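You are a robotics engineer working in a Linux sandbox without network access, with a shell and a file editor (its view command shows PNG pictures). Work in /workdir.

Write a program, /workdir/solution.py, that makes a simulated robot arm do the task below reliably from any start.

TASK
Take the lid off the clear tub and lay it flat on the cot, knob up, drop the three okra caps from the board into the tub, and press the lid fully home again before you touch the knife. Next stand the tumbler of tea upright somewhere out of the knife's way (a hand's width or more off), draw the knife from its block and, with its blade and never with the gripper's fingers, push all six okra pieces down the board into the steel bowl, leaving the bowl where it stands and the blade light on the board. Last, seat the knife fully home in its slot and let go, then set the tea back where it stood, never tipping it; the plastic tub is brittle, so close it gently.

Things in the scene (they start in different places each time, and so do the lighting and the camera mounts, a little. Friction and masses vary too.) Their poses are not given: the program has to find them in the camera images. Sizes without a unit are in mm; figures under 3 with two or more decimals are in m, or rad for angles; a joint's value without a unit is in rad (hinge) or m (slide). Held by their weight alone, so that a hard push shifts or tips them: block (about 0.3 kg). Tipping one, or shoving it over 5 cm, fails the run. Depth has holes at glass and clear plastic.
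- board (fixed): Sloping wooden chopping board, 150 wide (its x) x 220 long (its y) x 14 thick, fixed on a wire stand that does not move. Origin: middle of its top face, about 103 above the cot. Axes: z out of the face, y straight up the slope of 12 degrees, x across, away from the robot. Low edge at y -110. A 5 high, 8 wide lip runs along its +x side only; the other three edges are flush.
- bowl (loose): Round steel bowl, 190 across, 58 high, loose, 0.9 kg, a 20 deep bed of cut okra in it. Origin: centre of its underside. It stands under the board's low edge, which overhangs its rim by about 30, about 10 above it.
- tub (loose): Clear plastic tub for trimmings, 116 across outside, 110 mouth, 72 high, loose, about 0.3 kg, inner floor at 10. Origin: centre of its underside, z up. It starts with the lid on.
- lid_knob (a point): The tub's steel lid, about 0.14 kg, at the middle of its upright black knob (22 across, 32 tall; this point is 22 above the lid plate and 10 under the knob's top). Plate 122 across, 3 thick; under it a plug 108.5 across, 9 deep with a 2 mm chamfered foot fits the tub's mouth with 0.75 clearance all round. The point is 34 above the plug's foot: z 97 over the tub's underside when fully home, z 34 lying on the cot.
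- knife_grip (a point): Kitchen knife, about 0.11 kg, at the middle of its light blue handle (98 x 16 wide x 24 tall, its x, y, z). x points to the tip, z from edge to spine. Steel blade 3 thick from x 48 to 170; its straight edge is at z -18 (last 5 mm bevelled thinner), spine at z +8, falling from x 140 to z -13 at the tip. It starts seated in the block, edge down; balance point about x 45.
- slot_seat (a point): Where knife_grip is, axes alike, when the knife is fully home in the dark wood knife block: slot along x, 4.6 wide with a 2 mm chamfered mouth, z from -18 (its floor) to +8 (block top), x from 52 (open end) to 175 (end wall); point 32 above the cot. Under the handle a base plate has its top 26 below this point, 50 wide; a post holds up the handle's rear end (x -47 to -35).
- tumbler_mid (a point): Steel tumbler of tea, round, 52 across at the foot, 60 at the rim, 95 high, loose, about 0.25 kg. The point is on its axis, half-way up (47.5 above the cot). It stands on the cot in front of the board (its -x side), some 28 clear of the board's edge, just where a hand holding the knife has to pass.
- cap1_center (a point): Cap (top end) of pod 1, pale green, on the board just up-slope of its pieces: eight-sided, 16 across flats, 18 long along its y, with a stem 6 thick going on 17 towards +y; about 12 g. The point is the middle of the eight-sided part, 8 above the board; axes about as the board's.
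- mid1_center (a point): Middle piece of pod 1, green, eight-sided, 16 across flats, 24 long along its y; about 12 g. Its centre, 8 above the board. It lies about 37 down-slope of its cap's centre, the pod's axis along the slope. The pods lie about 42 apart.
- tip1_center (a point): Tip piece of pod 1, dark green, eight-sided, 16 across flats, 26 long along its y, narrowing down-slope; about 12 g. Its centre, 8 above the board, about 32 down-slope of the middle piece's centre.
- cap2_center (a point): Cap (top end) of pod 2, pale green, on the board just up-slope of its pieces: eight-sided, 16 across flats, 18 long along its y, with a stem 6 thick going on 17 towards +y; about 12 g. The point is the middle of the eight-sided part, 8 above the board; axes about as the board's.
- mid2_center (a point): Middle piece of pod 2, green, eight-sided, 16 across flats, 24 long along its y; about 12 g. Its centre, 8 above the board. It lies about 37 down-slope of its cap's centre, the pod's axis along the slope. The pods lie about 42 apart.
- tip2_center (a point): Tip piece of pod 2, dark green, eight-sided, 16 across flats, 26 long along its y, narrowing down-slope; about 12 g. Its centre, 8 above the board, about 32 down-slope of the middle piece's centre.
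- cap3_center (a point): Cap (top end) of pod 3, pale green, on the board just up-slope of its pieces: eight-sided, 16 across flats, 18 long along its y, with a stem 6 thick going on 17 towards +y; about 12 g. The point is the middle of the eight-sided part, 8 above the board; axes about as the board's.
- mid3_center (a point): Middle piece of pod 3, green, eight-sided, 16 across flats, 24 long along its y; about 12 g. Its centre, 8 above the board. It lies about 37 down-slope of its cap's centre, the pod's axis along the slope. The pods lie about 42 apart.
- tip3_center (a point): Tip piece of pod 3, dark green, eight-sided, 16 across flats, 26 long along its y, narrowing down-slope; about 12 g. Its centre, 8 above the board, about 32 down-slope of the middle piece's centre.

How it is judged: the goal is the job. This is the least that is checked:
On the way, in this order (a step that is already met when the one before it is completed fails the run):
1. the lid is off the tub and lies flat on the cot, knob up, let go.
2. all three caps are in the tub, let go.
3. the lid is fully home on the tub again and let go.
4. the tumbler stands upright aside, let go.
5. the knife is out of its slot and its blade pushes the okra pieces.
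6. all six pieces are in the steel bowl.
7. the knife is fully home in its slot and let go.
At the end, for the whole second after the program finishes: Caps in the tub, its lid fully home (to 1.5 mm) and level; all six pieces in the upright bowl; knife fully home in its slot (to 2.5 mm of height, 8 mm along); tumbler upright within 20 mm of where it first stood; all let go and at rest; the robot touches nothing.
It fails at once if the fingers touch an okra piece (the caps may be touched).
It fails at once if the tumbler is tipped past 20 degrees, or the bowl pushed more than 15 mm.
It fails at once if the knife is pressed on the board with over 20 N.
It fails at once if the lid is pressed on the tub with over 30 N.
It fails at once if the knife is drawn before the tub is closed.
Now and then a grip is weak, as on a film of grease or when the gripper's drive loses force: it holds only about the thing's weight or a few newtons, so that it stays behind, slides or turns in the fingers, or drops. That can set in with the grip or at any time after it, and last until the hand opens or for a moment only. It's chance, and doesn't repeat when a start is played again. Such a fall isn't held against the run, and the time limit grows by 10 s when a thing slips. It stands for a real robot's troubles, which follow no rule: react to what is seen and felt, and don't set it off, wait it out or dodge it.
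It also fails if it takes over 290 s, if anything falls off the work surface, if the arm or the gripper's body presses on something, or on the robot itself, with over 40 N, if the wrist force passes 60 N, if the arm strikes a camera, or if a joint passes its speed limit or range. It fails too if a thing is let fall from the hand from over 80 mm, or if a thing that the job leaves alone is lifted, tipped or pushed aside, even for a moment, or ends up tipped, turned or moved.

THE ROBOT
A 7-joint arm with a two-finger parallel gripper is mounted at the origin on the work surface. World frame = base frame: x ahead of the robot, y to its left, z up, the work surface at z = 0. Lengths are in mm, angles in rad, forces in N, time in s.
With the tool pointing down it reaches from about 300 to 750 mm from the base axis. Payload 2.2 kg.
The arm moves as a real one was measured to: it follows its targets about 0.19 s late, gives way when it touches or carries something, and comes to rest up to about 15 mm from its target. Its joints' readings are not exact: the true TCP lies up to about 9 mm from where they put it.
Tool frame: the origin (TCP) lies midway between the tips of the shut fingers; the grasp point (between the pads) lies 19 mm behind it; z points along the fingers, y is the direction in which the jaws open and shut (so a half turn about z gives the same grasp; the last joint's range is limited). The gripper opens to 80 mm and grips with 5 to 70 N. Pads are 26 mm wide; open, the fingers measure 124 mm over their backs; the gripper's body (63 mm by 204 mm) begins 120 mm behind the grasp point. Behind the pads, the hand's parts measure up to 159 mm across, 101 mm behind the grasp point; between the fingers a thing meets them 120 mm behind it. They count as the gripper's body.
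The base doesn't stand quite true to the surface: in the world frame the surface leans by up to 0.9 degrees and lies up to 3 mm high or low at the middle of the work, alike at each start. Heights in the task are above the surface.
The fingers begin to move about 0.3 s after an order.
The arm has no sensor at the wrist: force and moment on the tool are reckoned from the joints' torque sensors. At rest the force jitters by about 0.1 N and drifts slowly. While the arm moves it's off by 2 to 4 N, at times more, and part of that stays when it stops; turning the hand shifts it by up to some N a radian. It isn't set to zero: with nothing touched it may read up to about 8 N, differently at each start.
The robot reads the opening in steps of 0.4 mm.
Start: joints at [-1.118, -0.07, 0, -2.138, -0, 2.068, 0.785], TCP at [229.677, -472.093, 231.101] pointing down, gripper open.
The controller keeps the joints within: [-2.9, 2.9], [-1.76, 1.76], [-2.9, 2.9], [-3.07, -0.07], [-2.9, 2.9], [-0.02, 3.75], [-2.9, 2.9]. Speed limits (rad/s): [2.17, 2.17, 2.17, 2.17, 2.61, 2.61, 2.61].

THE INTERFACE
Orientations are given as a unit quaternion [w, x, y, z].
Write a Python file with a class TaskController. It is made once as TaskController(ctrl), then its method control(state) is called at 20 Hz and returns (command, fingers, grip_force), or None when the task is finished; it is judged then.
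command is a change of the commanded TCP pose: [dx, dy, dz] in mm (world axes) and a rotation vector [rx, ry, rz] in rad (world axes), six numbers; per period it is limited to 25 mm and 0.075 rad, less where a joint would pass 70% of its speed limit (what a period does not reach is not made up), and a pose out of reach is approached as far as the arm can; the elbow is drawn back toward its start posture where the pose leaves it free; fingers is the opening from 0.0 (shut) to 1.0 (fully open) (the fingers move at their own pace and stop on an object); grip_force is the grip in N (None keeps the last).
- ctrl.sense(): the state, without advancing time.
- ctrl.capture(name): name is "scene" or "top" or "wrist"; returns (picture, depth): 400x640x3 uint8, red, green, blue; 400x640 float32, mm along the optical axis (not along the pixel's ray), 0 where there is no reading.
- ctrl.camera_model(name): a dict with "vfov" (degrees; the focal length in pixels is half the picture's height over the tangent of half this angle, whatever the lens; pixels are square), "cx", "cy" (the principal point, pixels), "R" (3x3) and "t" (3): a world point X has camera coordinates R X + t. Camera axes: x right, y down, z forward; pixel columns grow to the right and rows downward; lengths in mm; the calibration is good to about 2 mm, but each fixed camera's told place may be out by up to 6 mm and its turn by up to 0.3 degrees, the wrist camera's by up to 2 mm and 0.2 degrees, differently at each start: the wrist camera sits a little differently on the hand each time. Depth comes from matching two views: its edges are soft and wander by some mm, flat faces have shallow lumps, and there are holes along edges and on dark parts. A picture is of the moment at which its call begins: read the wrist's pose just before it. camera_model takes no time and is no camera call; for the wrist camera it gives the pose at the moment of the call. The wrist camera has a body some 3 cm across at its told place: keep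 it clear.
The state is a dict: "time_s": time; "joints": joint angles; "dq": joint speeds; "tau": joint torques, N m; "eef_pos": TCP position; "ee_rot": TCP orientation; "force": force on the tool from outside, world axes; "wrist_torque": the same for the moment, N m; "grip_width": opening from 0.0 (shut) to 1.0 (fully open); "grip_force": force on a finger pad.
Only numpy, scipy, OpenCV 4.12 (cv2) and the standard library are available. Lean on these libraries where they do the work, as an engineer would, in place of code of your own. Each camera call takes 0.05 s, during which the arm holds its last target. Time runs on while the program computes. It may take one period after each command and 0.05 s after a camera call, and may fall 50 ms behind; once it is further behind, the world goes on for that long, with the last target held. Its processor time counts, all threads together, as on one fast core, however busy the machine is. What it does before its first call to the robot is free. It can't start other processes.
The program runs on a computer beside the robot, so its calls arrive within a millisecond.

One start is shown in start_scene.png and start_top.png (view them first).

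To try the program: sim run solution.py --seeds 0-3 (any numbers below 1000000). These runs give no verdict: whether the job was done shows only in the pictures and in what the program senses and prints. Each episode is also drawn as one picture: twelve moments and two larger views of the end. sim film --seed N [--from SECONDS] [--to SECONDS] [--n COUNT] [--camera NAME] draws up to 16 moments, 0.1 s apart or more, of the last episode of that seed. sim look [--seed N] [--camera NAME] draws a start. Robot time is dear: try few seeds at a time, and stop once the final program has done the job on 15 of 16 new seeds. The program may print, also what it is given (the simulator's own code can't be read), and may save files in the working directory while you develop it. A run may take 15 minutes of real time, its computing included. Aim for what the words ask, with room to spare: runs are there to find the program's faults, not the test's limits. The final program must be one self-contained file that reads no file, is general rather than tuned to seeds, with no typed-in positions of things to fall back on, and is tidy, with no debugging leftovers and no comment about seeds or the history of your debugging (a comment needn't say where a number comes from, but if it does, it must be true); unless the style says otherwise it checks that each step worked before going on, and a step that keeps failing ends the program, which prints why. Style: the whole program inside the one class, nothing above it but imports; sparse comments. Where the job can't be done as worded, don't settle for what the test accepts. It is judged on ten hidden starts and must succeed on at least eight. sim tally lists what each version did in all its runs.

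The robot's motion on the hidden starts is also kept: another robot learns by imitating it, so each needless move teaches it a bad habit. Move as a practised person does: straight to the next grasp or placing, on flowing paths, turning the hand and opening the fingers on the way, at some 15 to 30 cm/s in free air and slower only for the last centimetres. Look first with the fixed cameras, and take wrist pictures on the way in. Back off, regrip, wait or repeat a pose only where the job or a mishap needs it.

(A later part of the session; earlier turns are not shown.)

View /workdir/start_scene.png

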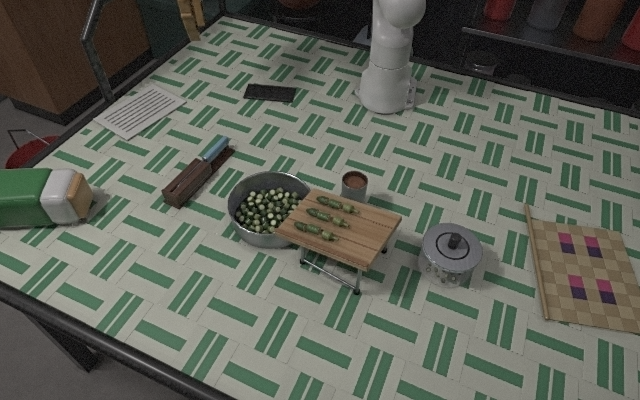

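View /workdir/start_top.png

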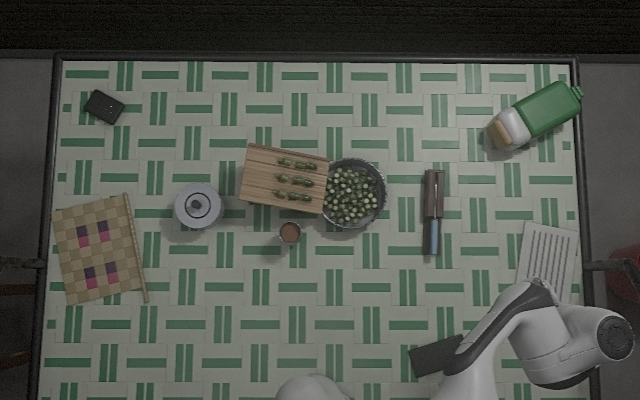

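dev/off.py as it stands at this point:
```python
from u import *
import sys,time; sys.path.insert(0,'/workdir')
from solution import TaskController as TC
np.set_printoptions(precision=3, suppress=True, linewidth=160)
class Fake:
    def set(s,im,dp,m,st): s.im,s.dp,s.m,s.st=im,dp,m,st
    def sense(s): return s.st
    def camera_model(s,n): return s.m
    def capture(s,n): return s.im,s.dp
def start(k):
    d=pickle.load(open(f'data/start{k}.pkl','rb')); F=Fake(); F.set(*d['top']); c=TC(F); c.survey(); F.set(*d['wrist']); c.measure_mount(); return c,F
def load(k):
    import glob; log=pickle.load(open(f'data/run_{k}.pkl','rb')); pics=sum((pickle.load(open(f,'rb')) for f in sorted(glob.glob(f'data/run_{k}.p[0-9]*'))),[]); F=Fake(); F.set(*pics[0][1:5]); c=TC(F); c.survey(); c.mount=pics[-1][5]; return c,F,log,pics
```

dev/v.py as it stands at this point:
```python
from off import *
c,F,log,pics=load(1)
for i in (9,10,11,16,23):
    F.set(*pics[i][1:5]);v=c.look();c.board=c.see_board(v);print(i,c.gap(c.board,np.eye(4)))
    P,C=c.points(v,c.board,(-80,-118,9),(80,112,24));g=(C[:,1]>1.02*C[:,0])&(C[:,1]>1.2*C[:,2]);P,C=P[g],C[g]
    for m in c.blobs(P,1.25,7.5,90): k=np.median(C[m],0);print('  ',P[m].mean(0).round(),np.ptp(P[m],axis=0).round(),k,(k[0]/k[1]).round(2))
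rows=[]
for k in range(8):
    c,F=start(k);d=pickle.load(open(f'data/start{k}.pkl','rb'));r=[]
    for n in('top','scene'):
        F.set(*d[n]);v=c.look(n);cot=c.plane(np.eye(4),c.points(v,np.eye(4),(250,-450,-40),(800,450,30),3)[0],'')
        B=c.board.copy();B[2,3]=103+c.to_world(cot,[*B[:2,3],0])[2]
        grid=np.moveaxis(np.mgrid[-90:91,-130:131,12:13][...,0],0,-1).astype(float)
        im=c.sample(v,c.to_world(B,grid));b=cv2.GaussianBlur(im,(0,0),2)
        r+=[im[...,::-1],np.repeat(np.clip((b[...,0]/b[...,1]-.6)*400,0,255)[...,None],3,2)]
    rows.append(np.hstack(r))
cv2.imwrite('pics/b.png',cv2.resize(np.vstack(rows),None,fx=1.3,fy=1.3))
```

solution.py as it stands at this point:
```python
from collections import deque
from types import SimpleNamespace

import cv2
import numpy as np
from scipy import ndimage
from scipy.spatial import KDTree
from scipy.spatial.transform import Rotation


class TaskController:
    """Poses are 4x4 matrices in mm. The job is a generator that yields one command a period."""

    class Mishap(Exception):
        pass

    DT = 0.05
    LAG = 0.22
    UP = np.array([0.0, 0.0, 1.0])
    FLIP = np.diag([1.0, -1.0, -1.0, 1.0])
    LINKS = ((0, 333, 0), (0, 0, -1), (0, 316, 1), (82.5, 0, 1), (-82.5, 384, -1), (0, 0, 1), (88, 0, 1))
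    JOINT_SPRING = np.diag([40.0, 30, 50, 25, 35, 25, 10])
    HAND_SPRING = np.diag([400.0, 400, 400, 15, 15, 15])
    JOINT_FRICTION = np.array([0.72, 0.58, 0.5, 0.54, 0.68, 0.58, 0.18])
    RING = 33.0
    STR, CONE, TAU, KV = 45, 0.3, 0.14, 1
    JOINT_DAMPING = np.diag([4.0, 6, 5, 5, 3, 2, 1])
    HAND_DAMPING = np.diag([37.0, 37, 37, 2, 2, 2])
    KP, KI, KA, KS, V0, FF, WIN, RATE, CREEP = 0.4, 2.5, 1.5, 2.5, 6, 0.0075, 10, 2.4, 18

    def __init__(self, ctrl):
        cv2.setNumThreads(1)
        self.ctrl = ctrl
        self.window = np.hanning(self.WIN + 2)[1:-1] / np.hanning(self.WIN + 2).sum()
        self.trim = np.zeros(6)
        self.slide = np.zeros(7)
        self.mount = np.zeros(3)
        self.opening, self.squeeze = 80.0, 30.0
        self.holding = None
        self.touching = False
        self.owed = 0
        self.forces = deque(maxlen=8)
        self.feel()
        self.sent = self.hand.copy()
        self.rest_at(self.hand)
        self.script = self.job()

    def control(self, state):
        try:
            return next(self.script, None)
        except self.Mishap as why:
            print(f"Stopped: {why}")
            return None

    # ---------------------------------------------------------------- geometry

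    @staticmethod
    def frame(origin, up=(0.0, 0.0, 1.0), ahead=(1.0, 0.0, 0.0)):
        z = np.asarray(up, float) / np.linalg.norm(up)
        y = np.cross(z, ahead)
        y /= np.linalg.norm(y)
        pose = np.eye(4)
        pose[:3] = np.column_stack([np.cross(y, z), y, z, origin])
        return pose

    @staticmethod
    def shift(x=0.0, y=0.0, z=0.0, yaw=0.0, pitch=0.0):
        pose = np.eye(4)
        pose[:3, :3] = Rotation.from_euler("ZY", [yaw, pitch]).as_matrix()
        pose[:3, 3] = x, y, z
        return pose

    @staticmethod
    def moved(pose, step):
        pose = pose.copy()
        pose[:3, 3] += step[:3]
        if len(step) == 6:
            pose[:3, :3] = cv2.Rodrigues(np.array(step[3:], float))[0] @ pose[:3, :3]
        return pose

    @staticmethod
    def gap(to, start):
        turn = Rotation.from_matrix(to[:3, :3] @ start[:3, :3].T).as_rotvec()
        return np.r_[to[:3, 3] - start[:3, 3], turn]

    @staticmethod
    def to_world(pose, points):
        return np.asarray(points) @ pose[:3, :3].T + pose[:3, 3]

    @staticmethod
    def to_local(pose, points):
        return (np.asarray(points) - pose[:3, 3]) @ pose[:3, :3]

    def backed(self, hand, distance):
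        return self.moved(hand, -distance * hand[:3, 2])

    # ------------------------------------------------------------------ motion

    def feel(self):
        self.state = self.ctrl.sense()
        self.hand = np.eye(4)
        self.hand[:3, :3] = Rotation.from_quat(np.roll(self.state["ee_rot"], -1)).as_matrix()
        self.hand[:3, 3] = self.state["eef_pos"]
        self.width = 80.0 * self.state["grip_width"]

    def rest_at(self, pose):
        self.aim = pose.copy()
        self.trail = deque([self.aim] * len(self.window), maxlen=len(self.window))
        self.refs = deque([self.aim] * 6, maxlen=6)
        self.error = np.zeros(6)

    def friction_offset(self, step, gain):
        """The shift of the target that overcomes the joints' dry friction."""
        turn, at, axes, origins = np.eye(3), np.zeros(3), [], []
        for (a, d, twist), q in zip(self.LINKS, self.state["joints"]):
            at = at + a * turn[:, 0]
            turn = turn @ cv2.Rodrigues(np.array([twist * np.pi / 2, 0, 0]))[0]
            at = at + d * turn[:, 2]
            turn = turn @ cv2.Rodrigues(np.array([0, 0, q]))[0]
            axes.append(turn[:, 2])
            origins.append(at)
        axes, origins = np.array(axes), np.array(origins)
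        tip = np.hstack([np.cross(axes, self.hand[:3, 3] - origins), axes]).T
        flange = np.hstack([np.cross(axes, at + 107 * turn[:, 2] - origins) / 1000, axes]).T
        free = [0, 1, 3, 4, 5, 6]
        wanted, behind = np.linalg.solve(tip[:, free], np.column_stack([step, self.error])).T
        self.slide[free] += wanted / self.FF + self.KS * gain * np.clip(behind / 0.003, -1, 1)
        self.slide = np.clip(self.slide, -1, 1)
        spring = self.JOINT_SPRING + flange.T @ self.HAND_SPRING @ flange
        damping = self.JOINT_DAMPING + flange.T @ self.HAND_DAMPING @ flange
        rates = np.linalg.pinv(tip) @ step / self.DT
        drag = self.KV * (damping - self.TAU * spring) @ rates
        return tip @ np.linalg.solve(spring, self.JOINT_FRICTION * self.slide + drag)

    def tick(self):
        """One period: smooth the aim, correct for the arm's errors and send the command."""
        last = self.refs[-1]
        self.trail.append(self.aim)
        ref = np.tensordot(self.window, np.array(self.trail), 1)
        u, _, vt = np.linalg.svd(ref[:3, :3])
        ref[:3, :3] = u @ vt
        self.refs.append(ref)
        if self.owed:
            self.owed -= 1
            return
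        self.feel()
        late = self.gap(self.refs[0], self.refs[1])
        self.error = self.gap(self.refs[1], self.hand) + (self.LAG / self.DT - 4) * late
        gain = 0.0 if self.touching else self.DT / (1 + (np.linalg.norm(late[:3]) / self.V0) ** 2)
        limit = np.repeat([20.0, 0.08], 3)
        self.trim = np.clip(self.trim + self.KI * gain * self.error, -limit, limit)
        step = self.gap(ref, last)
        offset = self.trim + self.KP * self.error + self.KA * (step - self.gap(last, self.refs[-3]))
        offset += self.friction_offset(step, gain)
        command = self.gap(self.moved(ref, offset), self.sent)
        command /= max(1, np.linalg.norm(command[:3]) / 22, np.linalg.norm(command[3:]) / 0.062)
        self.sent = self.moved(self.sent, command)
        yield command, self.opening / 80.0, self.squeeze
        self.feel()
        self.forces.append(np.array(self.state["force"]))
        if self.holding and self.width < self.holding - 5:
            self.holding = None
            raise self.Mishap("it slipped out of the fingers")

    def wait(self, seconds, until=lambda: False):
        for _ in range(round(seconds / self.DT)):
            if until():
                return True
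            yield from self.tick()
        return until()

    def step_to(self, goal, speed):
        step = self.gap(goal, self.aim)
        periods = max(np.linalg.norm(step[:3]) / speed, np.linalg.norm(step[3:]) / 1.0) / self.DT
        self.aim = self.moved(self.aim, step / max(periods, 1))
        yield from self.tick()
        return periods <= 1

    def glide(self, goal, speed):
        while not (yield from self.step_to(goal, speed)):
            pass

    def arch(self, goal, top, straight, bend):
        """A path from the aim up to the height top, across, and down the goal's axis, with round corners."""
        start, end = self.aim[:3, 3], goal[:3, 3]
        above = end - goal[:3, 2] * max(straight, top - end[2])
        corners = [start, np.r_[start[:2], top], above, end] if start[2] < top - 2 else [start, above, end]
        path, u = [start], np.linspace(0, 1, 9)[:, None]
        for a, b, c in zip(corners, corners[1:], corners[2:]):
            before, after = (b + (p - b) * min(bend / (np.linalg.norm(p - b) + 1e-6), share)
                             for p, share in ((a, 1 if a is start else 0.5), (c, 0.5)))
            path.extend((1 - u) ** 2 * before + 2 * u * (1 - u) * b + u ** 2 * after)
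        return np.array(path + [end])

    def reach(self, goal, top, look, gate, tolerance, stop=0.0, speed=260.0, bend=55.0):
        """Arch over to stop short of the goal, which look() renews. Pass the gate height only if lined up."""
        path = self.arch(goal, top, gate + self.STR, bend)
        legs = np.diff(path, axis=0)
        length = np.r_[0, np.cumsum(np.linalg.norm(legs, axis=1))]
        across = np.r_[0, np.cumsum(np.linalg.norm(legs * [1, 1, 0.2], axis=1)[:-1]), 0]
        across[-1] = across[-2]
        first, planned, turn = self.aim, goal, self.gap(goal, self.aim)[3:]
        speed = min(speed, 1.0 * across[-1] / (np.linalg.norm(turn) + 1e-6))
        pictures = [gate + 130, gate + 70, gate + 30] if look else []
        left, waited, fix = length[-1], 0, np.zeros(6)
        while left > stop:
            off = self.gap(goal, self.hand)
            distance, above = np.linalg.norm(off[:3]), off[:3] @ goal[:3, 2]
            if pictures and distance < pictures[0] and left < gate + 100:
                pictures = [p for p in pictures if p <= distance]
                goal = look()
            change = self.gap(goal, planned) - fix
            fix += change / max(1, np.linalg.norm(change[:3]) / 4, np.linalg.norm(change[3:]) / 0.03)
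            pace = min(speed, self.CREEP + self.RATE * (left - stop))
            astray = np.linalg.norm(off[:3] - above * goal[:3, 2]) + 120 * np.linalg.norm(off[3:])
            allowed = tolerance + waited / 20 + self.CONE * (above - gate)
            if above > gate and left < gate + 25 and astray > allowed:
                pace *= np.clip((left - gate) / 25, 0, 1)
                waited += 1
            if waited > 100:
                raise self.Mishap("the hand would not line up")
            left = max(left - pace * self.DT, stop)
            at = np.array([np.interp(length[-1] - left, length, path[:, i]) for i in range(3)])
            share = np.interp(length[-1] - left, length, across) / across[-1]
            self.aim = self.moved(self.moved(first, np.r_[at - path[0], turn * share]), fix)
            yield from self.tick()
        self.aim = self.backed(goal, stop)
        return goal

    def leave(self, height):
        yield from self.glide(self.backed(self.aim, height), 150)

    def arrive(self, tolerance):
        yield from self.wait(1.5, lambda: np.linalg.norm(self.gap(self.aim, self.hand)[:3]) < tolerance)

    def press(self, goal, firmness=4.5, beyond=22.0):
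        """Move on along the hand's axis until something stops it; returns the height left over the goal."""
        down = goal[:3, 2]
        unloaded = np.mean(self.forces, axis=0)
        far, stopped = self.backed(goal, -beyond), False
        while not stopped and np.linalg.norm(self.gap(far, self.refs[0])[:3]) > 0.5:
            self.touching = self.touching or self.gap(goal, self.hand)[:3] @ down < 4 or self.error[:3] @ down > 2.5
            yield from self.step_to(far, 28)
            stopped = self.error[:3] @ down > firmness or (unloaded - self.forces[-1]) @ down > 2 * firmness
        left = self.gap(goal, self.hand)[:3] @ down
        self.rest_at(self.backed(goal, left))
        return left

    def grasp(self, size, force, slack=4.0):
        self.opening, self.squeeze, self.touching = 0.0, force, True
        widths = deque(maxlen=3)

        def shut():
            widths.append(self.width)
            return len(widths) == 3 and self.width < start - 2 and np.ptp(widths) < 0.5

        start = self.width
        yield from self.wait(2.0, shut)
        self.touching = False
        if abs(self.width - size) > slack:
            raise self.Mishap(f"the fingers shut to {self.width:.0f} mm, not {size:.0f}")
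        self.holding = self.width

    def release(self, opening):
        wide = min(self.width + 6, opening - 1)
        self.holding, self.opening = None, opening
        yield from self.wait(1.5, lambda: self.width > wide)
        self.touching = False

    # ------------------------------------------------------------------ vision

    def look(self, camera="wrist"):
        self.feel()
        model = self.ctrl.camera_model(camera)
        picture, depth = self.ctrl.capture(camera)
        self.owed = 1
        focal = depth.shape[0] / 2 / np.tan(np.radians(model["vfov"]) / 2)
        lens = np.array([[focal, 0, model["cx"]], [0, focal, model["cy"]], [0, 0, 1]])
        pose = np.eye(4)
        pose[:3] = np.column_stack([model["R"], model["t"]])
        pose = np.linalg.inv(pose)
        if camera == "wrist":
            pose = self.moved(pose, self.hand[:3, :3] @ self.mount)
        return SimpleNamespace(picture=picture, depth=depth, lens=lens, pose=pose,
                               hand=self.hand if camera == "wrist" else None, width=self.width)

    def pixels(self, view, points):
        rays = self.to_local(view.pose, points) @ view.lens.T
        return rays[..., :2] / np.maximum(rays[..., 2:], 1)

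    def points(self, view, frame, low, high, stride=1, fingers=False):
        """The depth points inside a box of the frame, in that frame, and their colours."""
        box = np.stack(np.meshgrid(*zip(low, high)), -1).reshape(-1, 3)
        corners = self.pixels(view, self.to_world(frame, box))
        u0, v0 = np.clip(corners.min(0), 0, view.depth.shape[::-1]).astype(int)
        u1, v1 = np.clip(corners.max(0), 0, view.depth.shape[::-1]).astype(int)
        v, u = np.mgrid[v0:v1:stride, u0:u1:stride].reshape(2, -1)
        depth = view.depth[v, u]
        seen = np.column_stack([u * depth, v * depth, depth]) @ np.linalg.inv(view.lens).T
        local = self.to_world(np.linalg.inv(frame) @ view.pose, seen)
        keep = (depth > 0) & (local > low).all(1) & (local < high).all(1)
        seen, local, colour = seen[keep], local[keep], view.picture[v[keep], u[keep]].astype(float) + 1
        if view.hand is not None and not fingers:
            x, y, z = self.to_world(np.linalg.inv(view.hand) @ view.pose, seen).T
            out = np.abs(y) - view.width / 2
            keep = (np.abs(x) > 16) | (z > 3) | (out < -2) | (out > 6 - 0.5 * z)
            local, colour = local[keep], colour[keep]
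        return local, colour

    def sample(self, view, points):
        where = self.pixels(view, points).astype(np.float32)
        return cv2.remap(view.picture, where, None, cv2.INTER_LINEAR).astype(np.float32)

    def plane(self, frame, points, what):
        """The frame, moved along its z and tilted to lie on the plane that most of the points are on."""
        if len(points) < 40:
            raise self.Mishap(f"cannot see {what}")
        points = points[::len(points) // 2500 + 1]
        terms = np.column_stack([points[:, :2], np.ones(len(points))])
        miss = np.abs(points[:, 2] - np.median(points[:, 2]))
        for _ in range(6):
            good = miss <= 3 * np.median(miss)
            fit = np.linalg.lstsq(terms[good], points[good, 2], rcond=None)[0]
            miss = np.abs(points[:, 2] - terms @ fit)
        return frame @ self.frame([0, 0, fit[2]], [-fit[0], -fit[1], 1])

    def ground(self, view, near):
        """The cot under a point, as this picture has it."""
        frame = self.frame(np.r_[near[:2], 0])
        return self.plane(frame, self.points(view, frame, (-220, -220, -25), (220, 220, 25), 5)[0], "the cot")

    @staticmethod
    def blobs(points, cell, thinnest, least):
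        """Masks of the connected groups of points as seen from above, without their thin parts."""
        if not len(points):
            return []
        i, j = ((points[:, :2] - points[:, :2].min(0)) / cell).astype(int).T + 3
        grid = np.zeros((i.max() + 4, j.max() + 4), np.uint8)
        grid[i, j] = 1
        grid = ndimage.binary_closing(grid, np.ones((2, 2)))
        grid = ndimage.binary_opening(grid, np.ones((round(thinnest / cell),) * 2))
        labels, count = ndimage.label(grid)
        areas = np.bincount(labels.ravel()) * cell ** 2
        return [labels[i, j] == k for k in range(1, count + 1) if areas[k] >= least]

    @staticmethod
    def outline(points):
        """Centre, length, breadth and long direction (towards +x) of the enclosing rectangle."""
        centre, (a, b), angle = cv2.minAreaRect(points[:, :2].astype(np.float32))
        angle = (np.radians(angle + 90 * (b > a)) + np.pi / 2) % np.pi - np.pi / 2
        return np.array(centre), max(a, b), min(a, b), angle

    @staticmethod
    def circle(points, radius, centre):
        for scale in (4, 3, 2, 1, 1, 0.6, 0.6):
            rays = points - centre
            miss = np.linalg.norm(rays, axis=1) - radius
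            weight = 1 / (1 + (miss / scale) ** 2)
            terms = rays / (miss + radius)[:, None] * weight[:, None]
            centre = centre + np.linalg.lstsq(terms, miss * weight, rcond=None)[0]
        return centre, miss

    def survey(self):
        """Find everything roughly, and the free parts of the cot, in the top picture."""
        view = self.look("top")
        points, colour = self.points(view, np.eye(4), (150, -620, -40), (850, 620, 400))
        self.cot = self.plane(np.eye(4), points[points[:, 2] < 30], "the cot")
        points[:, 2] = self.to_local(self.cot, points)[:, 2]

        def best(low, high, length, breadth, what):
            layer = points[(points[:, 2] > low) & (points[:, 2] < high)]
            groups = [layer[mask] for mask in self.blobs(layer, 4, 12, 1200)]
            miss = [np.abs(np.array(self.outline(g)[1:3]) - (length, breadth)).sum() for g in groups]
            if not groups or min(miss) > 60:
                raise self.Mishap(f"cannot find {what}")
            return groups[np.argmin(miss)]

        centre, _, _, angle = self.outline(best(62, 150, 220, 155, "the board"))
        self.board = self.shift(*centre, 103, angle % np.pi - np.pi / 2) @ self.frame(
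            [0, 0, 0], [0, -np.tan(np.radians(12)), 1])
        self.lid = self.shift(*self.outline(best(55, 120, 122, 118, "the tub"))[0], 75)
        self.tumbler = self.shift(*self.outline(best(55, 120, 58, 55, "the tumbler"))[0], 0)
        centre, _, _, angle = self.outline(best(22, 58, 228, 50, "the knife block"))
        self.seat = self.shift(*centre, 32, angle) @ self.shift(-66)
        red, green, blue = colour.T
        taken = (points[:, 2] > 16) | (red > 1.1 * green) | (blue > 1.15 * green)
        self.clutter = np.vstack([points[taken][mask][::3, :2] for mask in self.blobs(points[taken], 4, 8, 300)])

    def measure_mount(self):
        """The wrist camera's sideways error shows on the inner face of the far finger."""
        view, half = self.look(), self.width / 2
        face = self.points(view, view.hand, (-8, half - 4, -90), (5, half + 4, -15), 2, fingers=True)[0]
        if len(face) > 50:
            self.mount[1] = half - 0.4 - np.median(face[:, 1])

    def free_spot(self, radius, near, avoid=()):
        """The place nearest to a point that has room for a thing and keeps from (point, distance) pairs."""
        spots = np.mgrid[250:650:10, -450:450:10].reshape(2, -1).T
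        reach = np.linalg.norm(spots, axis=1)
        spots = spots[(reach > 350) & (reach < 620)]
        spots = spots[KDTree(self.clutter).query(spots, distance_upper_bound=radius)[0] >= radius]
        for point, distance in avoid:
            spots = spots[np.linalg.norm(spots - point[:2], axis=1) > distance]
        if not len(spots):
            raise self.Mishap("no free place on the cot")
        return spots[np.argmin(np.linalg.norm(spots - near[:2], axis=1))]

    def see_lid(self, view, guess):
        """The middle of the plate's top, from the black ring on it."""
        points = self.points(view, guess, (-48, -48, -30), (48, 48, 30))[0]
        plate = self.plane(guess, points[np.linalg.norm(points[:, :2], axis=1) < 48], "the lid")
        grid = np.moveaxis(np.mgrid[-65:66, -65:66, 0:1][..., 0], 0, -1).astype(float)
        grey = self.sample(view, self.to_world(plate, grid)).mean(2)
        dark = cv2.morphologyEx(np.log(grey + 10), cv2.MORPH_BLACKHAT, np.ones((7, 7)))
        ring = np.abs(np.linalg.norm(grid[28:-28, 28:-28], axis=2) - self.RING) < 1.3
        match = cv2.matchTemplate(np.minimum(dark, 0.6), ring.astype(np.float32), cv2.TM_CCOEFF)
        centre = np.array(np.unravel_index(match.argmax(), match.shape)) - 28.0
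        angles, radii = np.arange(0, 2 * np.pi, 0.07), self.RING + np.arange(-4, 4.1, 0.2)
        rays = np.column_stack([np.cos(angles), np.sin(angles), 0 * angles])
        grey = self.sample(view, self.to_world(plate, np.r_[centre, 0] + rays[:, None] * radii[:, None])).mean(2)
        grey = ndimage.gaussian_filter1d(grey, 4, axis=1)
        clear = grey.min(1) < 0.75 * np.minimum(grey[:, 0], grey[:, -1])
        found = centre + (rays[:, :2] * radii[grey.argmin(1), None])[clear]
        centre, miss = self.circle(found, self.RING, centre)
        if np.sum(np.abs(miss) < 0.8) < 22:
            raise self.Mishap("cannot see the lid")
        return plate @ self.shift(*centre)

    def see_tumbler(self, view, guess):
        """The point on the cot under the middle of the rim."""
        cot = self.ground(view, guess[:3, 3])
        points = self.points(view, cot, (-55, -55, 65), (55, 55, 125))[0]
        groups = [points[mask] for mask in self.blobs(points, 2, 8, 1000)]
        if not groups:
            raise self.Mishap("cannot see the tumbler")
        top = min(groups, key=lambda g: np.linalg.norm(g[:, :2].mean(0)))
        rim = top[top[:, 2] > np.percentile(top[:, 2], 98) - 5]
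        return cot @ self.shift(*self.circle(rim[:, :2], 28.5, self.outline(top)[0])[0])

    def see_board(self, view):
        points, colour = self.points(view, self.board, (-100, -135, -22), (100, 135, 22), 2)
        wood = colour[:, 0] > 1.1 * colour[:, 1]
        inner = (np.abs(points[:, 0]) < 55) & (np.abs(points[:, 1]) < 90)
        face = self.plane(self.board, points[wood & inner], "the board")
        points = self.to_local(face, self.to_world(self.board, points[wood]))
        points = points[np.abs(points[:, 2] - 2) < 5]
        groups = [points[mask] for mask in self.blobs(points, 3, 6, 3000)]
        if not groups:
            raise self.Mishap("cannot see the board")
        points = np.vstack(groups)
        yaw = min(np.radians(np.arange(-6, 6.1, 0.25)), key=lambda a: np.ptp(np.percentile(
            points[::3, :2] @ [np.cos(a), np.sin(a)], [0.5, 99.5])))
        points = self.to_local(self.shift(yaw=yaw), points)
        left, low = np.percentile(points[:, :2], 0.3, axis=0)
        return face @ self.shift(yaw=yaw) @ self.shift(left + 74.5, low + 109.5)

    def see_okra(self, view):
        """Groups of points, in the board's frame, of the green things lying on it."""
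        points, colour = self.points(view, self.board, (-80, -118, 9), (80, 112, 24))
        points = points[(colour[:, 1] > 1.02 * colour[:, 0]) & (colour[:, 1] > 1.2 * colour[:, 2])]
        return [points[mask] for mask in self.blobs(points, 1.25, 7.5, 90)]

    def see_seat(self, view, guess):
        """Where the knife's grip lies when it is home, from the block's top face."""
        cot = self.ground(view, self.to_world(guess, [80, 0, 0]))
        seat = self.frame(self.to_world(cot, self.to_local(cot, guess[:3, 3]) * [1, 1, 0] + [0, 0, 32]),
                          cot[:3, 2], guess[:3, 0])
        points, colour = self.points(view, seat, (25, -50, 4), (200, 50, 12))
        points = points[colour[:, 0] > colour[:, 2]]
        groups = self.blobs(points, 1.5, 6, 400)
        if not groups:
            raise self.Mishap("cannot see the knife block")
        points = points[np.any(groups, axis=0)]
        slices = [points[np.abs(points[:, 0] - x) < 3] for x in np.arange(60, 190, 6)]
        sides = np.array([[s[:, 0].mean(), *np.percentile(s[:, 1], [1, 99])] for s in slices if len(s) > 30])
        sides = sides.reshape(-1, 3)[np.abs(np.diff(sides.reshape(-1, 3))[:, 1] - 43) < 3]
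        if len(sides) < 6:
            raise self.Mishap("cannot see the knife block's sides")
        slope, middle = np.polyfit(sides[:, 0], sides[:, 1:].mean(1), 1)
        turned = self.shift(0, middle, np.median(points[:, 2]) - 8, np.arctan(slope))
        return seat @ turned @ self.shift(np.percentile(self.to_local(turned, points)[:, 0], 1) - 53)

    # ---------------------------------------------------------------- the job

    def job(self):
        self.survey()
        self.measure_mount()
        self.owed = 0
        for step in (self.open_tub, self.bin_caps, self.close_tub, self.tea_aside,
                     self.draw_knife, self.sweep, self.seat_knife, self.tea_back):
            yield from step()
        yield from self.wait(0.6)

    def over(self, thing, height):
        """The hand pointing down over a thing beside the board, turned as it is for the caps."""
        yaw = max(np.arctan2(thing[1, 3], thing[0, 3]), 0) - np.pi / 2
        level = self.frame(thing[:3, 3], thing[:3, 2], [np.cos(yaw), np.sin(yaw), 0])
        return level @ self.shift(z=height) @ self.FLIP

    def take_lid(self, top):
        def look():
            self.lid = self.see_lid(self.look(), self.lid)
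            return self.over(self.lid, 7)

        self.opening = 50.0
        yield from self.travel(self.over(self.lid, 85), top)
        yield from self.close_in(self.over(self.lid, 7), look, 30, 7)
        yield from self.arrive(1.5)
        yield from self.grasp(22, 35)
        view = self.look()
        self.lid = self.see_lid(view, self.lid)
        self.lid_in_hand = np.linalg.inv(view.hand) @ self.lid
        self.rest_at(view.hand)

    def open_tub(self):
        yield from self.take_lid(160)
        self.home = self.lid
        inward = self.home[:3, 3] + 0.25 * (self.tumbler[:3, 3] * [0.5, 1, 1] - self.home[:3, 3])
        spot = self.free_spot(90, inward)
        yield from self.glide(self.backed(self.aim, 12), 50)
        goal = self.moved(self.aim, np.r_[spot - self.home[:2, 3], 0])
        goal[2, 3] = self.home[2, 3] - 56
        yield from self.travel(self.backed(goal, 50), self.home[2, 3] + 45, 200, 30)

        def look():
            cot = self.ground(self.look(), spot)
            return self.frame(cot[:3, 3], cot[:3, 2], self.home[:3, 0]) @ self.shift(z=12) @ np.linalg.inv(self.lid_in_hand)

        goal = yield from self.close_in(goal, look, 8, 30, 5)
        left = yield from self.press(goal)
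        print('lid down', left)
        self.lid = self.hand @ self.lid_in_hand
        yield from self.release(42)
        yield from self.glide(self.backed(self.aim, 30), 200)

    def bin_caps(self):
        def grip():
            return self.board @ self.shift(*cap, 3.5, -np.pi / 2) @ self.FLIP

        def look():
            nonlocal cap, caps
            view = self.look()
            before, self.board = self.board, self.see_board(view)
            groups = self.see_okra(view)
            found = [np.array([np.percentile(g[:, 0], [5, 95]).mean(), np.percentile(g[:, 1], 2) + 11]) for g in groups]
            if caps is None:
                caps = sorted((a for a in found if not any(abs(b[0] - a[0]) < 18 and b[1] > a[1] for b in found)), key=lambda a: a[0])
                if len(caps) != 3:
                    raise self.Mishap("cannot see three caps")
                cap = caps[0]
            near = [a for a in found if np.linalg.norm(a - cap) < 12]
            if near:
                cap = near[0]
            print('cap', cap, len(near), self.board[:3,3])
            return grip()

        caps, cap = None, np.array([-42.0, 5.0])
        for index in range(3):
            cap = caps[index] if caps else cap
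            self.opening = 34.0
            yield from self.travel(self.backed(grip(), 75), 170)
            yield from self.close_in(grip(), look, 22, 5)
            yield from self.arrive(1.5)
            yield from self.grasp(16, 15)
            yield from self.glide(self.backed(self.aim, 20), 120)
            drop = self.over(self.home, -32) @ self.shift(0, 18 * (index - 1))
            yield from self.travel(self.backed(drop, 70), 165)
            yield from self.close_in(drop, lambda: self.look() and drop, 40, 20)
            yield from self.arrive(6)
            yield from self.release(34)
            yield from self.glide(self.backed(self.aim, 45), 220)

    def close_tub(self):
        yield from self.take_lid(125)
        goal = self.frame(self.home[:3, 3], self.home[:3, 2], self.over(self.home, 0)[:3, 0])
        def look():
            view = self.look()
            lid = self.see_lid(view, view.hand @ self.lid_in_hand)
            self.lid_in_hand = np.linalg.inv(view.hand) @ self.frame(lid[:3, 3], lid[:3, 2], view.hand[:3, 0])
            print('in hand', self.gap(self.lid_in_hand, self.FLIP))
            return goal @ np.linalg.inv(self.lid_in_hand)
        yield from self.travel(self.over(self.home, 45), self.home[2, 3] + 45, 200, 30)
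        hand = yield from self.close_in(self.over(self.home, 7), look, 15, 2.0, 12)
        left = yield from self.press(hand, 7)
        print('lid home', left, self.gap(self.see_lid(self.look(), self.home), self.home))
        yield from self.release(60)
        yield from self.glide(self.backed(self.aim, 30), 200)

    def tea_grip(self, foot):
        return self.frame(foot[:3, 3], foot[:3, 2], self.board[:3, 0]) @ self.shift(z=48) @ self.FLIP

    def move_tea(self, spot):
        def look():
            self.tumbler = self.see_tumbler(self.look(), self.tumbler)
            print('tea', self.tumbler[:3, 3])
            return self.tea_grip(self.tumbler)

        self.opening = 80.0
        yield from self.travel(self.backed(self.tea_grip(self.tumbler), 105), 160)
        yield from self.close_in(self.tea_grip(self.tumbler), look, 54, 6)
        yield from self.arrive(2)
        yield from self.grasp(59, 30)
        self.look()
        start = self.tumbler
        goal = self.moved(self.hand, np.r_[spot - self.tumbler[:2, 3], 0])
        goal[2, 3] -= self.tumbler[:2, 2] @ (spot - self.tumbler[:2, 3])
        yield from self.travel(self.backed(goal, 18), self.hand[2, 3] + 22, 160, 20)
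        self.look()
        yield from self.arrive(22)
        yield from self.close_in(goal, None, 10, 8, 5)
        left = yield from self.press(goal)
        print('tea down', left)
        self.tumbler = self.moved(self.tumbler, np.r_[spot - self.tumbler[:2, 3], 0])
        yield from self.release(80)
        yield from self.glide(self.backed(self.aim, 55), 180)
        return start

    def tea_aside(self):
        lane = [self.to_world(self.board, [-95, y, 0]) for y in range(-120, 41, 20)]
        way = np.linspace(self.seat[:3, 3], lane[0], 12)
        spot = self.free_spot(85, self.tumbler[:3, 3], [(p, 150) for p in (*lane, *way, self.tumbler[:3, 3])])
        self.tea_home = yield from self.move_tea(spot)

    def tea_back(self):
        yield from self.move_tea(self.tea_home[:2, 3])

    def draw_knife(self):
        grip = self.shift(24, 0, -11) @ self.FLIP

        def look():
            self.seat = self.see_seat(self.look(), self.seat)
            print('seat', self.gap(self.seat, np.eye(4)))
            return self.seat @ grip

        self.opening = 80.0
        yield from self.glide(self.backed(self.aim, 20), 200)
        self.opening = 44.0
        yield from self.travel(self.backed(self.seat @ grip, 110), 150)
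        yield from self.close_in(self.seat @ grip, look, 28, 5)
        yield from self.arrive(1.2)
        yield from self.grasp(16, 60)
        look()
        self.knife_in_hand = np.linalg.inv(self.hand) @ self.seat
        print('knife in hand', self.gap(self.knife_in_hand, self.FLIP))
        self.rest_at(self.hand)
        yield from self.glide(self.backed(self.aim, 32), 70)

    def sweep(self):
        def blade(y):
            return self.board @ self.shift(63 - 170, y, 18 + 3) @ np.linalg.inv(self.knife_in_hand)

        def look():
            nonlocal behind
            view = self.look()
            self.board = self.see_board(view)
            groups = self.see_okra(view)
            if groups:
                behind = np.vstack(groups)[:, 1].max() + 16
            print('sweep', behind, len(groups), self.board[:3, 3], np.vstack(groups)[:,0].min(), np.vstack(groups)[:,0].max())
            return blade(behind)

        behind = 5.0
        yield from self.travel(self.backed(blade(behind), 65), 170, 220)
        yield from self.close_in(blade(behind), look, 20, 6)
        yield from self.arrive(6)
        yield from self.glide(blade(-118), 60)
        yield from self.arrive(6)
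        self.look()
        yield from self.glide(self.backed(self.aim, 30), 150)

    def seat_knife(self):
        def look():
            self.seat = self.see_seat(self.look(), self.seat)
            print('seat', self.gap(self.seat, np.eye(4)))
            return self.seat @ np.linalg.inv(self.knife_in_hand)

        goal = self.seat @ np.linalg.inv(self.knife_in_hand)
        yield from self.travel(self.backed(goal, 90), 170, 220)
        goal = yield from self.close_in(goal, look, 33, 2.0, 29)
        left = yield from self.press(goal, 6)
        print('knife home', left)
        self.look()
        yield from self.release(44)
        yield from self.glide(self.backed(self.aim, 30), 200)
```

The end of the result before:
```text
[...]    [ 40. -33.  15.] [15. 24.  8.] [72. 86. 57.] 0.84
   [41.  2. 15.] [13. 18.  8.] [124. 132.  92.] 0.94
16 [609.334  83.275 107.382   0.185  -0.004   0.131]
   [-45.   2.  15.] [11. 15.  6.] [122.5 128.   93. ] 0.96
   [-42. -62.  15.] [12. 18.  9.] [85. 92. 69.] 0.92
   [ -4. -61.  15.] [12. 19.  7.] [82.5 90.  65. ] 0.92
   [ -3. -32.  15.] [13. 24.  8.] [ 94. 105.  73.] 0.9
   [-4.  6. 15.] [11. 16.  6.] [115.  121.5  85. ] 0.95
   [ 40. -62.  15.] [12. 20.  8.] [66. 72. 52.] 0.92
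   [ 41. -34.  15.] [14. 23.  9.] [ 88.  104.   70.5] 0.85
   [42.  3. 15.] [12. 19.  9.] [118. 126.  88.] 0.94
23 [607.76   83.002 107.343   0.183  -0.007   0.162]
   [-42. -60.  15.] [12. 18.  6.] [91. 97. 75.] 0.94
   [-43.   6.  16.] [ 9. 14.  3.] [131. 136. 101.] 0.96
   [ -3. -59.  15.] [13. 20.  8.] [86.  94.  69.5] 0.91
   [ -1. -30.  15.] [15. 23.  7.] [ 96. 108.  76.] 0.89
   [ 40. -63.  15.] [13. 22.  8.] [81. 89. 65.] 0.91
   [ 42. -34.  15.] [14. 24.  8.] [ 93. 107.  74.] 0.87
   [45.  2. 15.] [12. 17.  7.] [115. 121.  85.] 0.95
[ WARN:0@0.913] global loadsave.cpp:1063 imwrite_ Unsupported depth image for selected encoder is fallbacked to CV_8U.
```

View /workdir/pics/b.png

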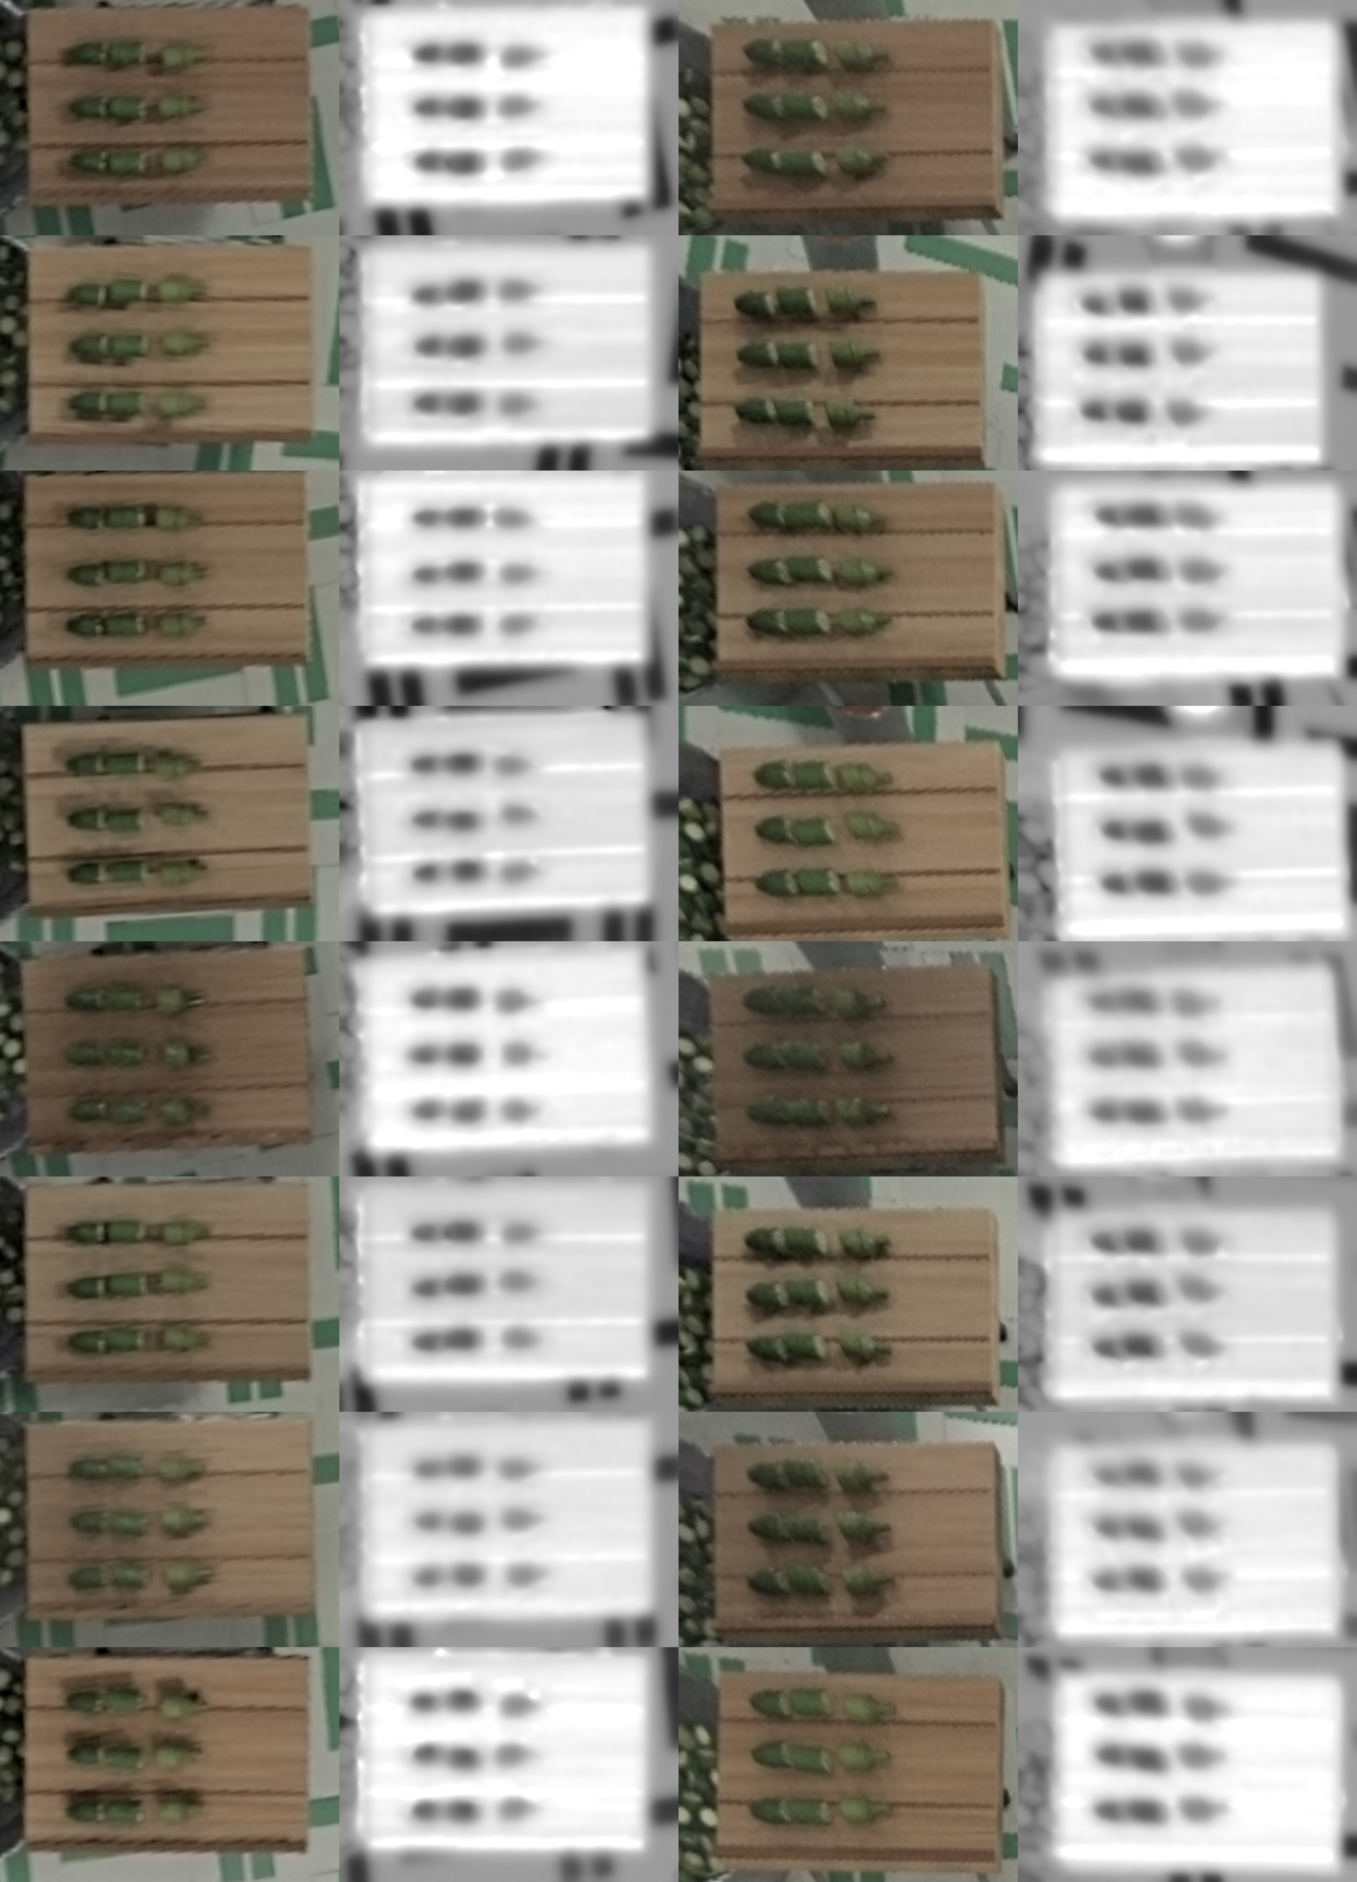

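```bash
cd /workdir; python3 - <<'E'
s=open('solution.py').read()
s=s.replace("STR, CONE, TAU, KV = 45, 0.3, 0.14, 1","STR, CONE, TAU, KV = 45, 0.3, 0.075, 1").replace("0.4, 2.5, 1.5, 2.5, 6","0.4, 1.6, 1.5, 4, 4")
s=s.replace("from scipy import ndimage","from scipy import ndimage, stats")
s=s.replace("""        red, green, blue = colour.T
""","""        self.caps = self.find_caps(view)
        red, green, blue = colour.T
""")
s=s.replace("    def measure_mount(self):",'''    def find_caps(self, view):
        """Square the board up on its colour; the caps are the up-slope ends of the three green pods."""
        self.board[2, 3] += self.to_world(self.cot, self.board[:3, 3] * [1, 1, 0])[2]

        def redness(x, y, z):
            grid = np.moveaxis(np.mgrid[-x:x + 1, -y:y + 1, z:z + 1][..., 0], 0, -1).astype(float)
            colour = cv2.GaussianBlur(self.sample(view, self.to_world(self.board, grid)), (0, 0), 1.5) + 1
            return grid, colour[..., 0] / colour[..., 1]

        grid, red = redness(95, 130, 0)
        wood = np.median(red[30:-30, 30:-30])
        points = grid[red > 0.5 * (wood + 0.97)]
        centre, _, _, angle = self.outline(points[max(self.blobs(points, 1, 5, 0), key=np.sum)])
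        self.board = self.board @ self.shift(*centre, 0, angle % np.pi - np.pi / 2)
        grid, red = redness(66, 100, 12)
        points = grid[red < 0.85 * wood]
        points = points[np.any(self.blobs(points, 1, 6, 70), axis=0)]
        pods = [points[mask] for mask in self.blobs(points * [1, 0.05, 1], 1, 1, 20)]
        if len(pods) != 3:
            raise self.Mishap("cannot see three pods on the board")
        ends = [pod[pod[:, 1] > pod[:, 1].max() - 26] for pod in pods]
        return [end[:, :2].mean(0) for end in ends]

    def measure_mount(self):''')
a=s.index("        yaw = min(np.radians(np.arange(-6");b=s.index("    def see_seat(")
s=s[:a]+'''        low, left = self.edge(points[:, :2], -50, 50), self.edge(points[:, 1::-1], -95, 95)
        if len(low) < 6 or len(left) < 6:
            raise self.Mishap("cannot see the board's edges")
        slope = stats.siegelslopes(low[:, 1], low[:, 0])[0]
        x, y = np.percentile(left @ [slope, 1], 30), np.median(low @ [-slope, 1])
        return face @ self.shift(yaw=np.arctan(slope)) @ self.shift(x + 74.5, y + 109.5)

    def see_okra(self, view):
        """Groups of points, in the board's frame, of the things lying on it."""
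        points = self.points(view, self.board, (-80, -118, 9), (80, 112, 21))[0]
        return [points[mask] for mask in self.blobs(points, 1.25, 7.5, 90)]

    def see_tub(self, view):
        """Where the lid's plate lies when it is home, from the tub's rim."""
        points = self.points(view, self.home, (-70, -70, -7), (70, 70, 0))[0][:, :2]
        points = points[np.abs(np.linalg.norm(points, axis=1) - 56.5) < 12]
        centre, miss = self.circle(points, 56.5, np.zeros(2))
        print('tub', centre, len(points), np.median(miss), miss.std())
        return self.home @ self.shift(*centre)

'''+s[b:]
s=s.replace("    def survey(self):",'''    @staticmethod
    def edge(points, first, last):
        """For strips across the first coordinate, the least of the second."""
        strips = [points[np.abs(points[:, 0] - at) < 3] for at in np.arange(first, last, 6)]
        return np.array([[s[:, 0].mean(), np.partition(s[:, 1], 1)[1]] for s in strips if len(s) > 15])

    def survey(self):''')
s=s.replace("        self.holding = None\n        self.touching = False\n","        self.holding = None\n        self.watch, self.watched = None, 0.0\n        self.touching = False\n")
s=s.replace("""            raise self.Mishap("it slipped out of the fingers")
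""","""            raise self.Mishap("it slipped out of the fingers")
        if self.watch and self.state["time_s"] - self.watched > 0.45:
            self.watch(self.look())
""").replace("        self.owed = 1\n","        self.owed, self.watched = 1, self.state[\"time_s\"]\n")
s=s.replace("self.holding, self.opening = None, opening","self.holding, self.watch, self.opening = None, None, opening").replace("slack=4.0","slack=7.0")
s=s.replace("""        yield from self.travel(self.over(self.lid, 85), top)
        yield from self.close_in(self.over(self.lid, 7), look, 30, 7)""","        yield from self.reach(self.over(self.lid, 7), top, look, 30, 7)")
s=s.replace("        yield from self.travel(self.backed(goal, 50), self.home[2, 3] + 45, 200, 30)\n","")
s=s.replace("goal = yield from self.close_in(goal, look, 8, 30, 5)","goal = yield from self.reach(goal, self.home[2, 3] + 45, look, 8, 30, 4, 200, 30)")
a=s.index("    def bin_caps(");b=s.index("    def close_tub(")
s=s[:a]+'''    def bin_caps(self):
        def grip():
            return self.board @ self.shift(*self.caps[0], 3.5, -np.pi / 2) @ self.FLIP

        def look():
            view = self.look()
            self.board = self.see_board(view)
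            for group in self.see_okra(view):
                found = np.array([np.percentile(group[:, 0], [5, 95]).mean(), np.percentile(group[:, 1], 2) + 10])
                self.caps = [found if np.linalg.norm(found - cap) < 14 else cap for cap in self.caps]
            print('cap', self.caps[0], self.gap(self.board, np.eye(4)))
            return grip()

        print(self.caps)
        for index in range(3):
            self.opening = 34.0
            yield from self.reach(grip(), 170, look, 22, 4)
            yield from self.arrive(2)
            yield from self.grasp(16, 15)
            yield from self.glide(self.backed(self.aim, 20), 120)
            drop = self.over(self.home, -32) @ self.shift(0, 18 * (index - 1))
            yield from self.reach(drop, 165, lambda: (self.see_tub(self.look()), drop)[1], 40, 20)
            yield from self.arrive(8)
            yield from self.release(34)
            self.caps.pop(0)
            yield from self.glide(self.backed(self.aim, 45), 220)

'''+s[b:]
s=s.replace("""        yield from self.travel(self.over(self.home, 45), self.home[2, 3] + 45, 200, 30)
        hand = yield from self.close_in(self.over(self.home, 7), look, 15, 2.0, 12)""","        hand = yield from self.reach(self.over(self.home, 7), self.home[2, 3] + 50, look, 12, 2.0, 11, 200, 30)")
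s=s.replace("""        yield from self.travel(self.backed(self.tea_grip(self.tumbler), 105), 160)
        yield from self.close_in(self.tea_grip(self.tumbler), look, 54, 6)""","        yield from self.reach(self.tea_grip(self.tumbler), 150, look, 52, 6)")
s=s.replace("""        yield from self.travel(self.backed(goal, 18), self.hand[2, 3] + 22, 160, 20)
        self.look()
        yield from self.arrive(22)
        yield from self.close_in(goal, None, 10, 8, 5)
""","""        self.watch = lambda view: None
        self.STR = 12
        yield from self.reach(goal, self.hand[2, 3] + 22, None, 8, 8, 4, 160, 20)
        self.STR = 45
""")
s=s.replace("""        yield from self.travel(self.backed(self.seat @ grip, 110), 150)
        yield from self.close_in(self.seat @ grip, look, 28, 5)""","        yield from self.reach(self.seat @ grip, 135, look, 26, 5)")
s=s.replace("        yield from self.glide(self.backed(self.aim, 32), 70)","        self.watch = lambda view: None\n        yield from self.glide(self.backed(self.aim, 32), 70)")
s=s.replace("""        yield from self.travel(self.backed(blade(behind), 65), 170, 220)
        yield from self.close_in(blade(behind), look, 20, 6)""","        yield from self.reach(blade(behind), 170, look, 18, 6, 0, 220)")
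s=s.replace("""        yield from self.travel(self.backed(goal, 90), 170, 220)
        goal = yield from self.close_in(goal, look, 33, 2.0, 29)""","        goal = yield from self.reach(goal, 170, look, 30, 2.0, 29, 220)")
s=s.replace("            groups = self.see_okra(view)\n            if groups:","            groups = [g for g in self.see_okra(view) if g[:, 0].min() > -70]\n            if groups:")
open('solution.py','w').write(s)
E
cat > dev/v.py <<'E'
from off import *
for k in range(8):
    t=time.time();c,F=start(k);print(k,round(time.time()-t,3),c.gap(c.board,np.eye(4)),np.array(c.caps).ravel())
c,F,log,pics=load(1)
for i in (9,10,11,15,16,17,21,22,23):
    F.set(*pics[i][1:5]);v=c.look();c.board=c.see_board(v);print(i,c.gap(c.board,np.eye(4)),np.array([g.mean(0)[:2].round() for g in c.see_okra(v)]).ravel())
F.set(*pics[5][1:5]);c.home=c.see_lid(c.look(),c.lid)
for i in (12,13,14,18,19,20,24,25,26):
    F.set(*pics[i][1:5]);c.see_tub(c.look())
E
python3 dev/v.py
```

```text
0 0.077 [608.161  43.304 112.418   0.209  -0.018  -0.171] [-39.17   11.78   -1.013   9.651  39.971  12.576]
1 0.069 [601.844  93.121  98.963   0.209   0.014   0.137] [-44.5     8.42   -3.407  11.455  43.875   8.395]
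2 0.06 [591.284  47.319 112.751   0.209  -0.017  -0.126] [-39.444   8.431   3.325  11.974  42.301  10.91 ]
3 0.058 [580.367  36.604 111.337   0.209  -0.004   0.016] [-39.627   8.94    2.304 -29.936  42.659  11.171]
4 0.063 [622.672  61.084  97.688   0.208  -0.024  -0.131] [-39.529   9.59    1.04   12.201  45.271   9.367]
5 0.062 [620.546  74.758  94.122   0.209  -0.008  -0.075] [-41.     14.931  -3.776  12.5    40.5    14.5  ]
6 0.062 [604.693  48.218 102.399   0.209  -0.007  -0.039] [-39.755   8.972  -0.83   10.887  42.879  13.566]
7 0.057 [606.993  80.587 104.676   0.209  -0.007  -0.085] [-38.213  12.269  -0.024   7.924  41.372  11.239]
9 [609.692  83.427 106.887   0.183   0.001   0.126] [-45. -34. -43. -64.  -4. -62.  -4. -33.  -4.   4.  39. -64.  40. -34.  41.   2.]
10 [609.162  84.177 107.488   0.184  -0.002   0.144] [-45. -33. -45.   3. -43. -65.  -4. -62.  -3. -33.  -4.   5.  38. -64.  40. -35.  42.   1.]
11 [609.871  84.393 107.575   0.184  -0.001   0.121] [-45. -33. -45.   2. -42. -64.  -5.   5.  -3. -62.  -3. -32.  39. -63.  40. -34.  41.   3.]
15 [611.056  83.027 106.833   0.184  -0.004   0.124] [-46.   3. -43. -64.  -4. -62.  -4. -32.  39. -62.  39. -33.  42.   0.]
16 [609.855  83.541 107.401   0.183  -0.004   0.137] [-44.   2. -42. -63.  -4.   6.  -4. -61.  -2. -32.  40. -63.  41. -34.  42.   2.]
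17 [608.866  84.302 107.651   0.184  -0.004   0.147] [-44.   1. -42. -63.  -3. -61.  -3.   6.  -2. -31.  40. -64.  42. -34.  43.   4.]
21 [611.972  83.662 106.808   0.183  -0.002   0.113] [-42. -64.  -4. -32.  -4. -62.  39. -63.  39. -34.]
22 [610.169  83.998 107.32    0.182  -0.003   0.126] [-44.   2. -41. -65.  -3. -62.  -2. -32.  40. -63.  42. -34.  43.   3.]
23 [609.769  84.334 107.579   0.183  -0.004   0.132] [-43.   3. -41. -63.  -2. -61.  -1. -31.  41. -63.  41. -33.  43.   2.]
tub [ 0.639 -2.567] 486 1.0865017645437547 1.6588719481315655
tub [ 0.06  -2.707] 621 0.6136752535652619 1.4744665964910384
tub [ 0.369 -2.491] 806 0.5519860595550128 1.315653580787391
tub [-0.748 -3.248] 493 1.1141527125967343 1.6252832566706403
tub [-0.106 -2.482] 483 0.45448311632355853 1.223438092688037
tub [ 0.434 -2.474] 725 0.4443136805494845 1.243244764493142
tub [ 0.353 -2.686] 501 1.371234603947336 1.5651449966368656
tub [-0.008 -2.494] 488 0.5399969282702166 1.230380617720439
tub [ 0.193 -2.433] 729 0.5599878784968553 1.3340731542734003
```

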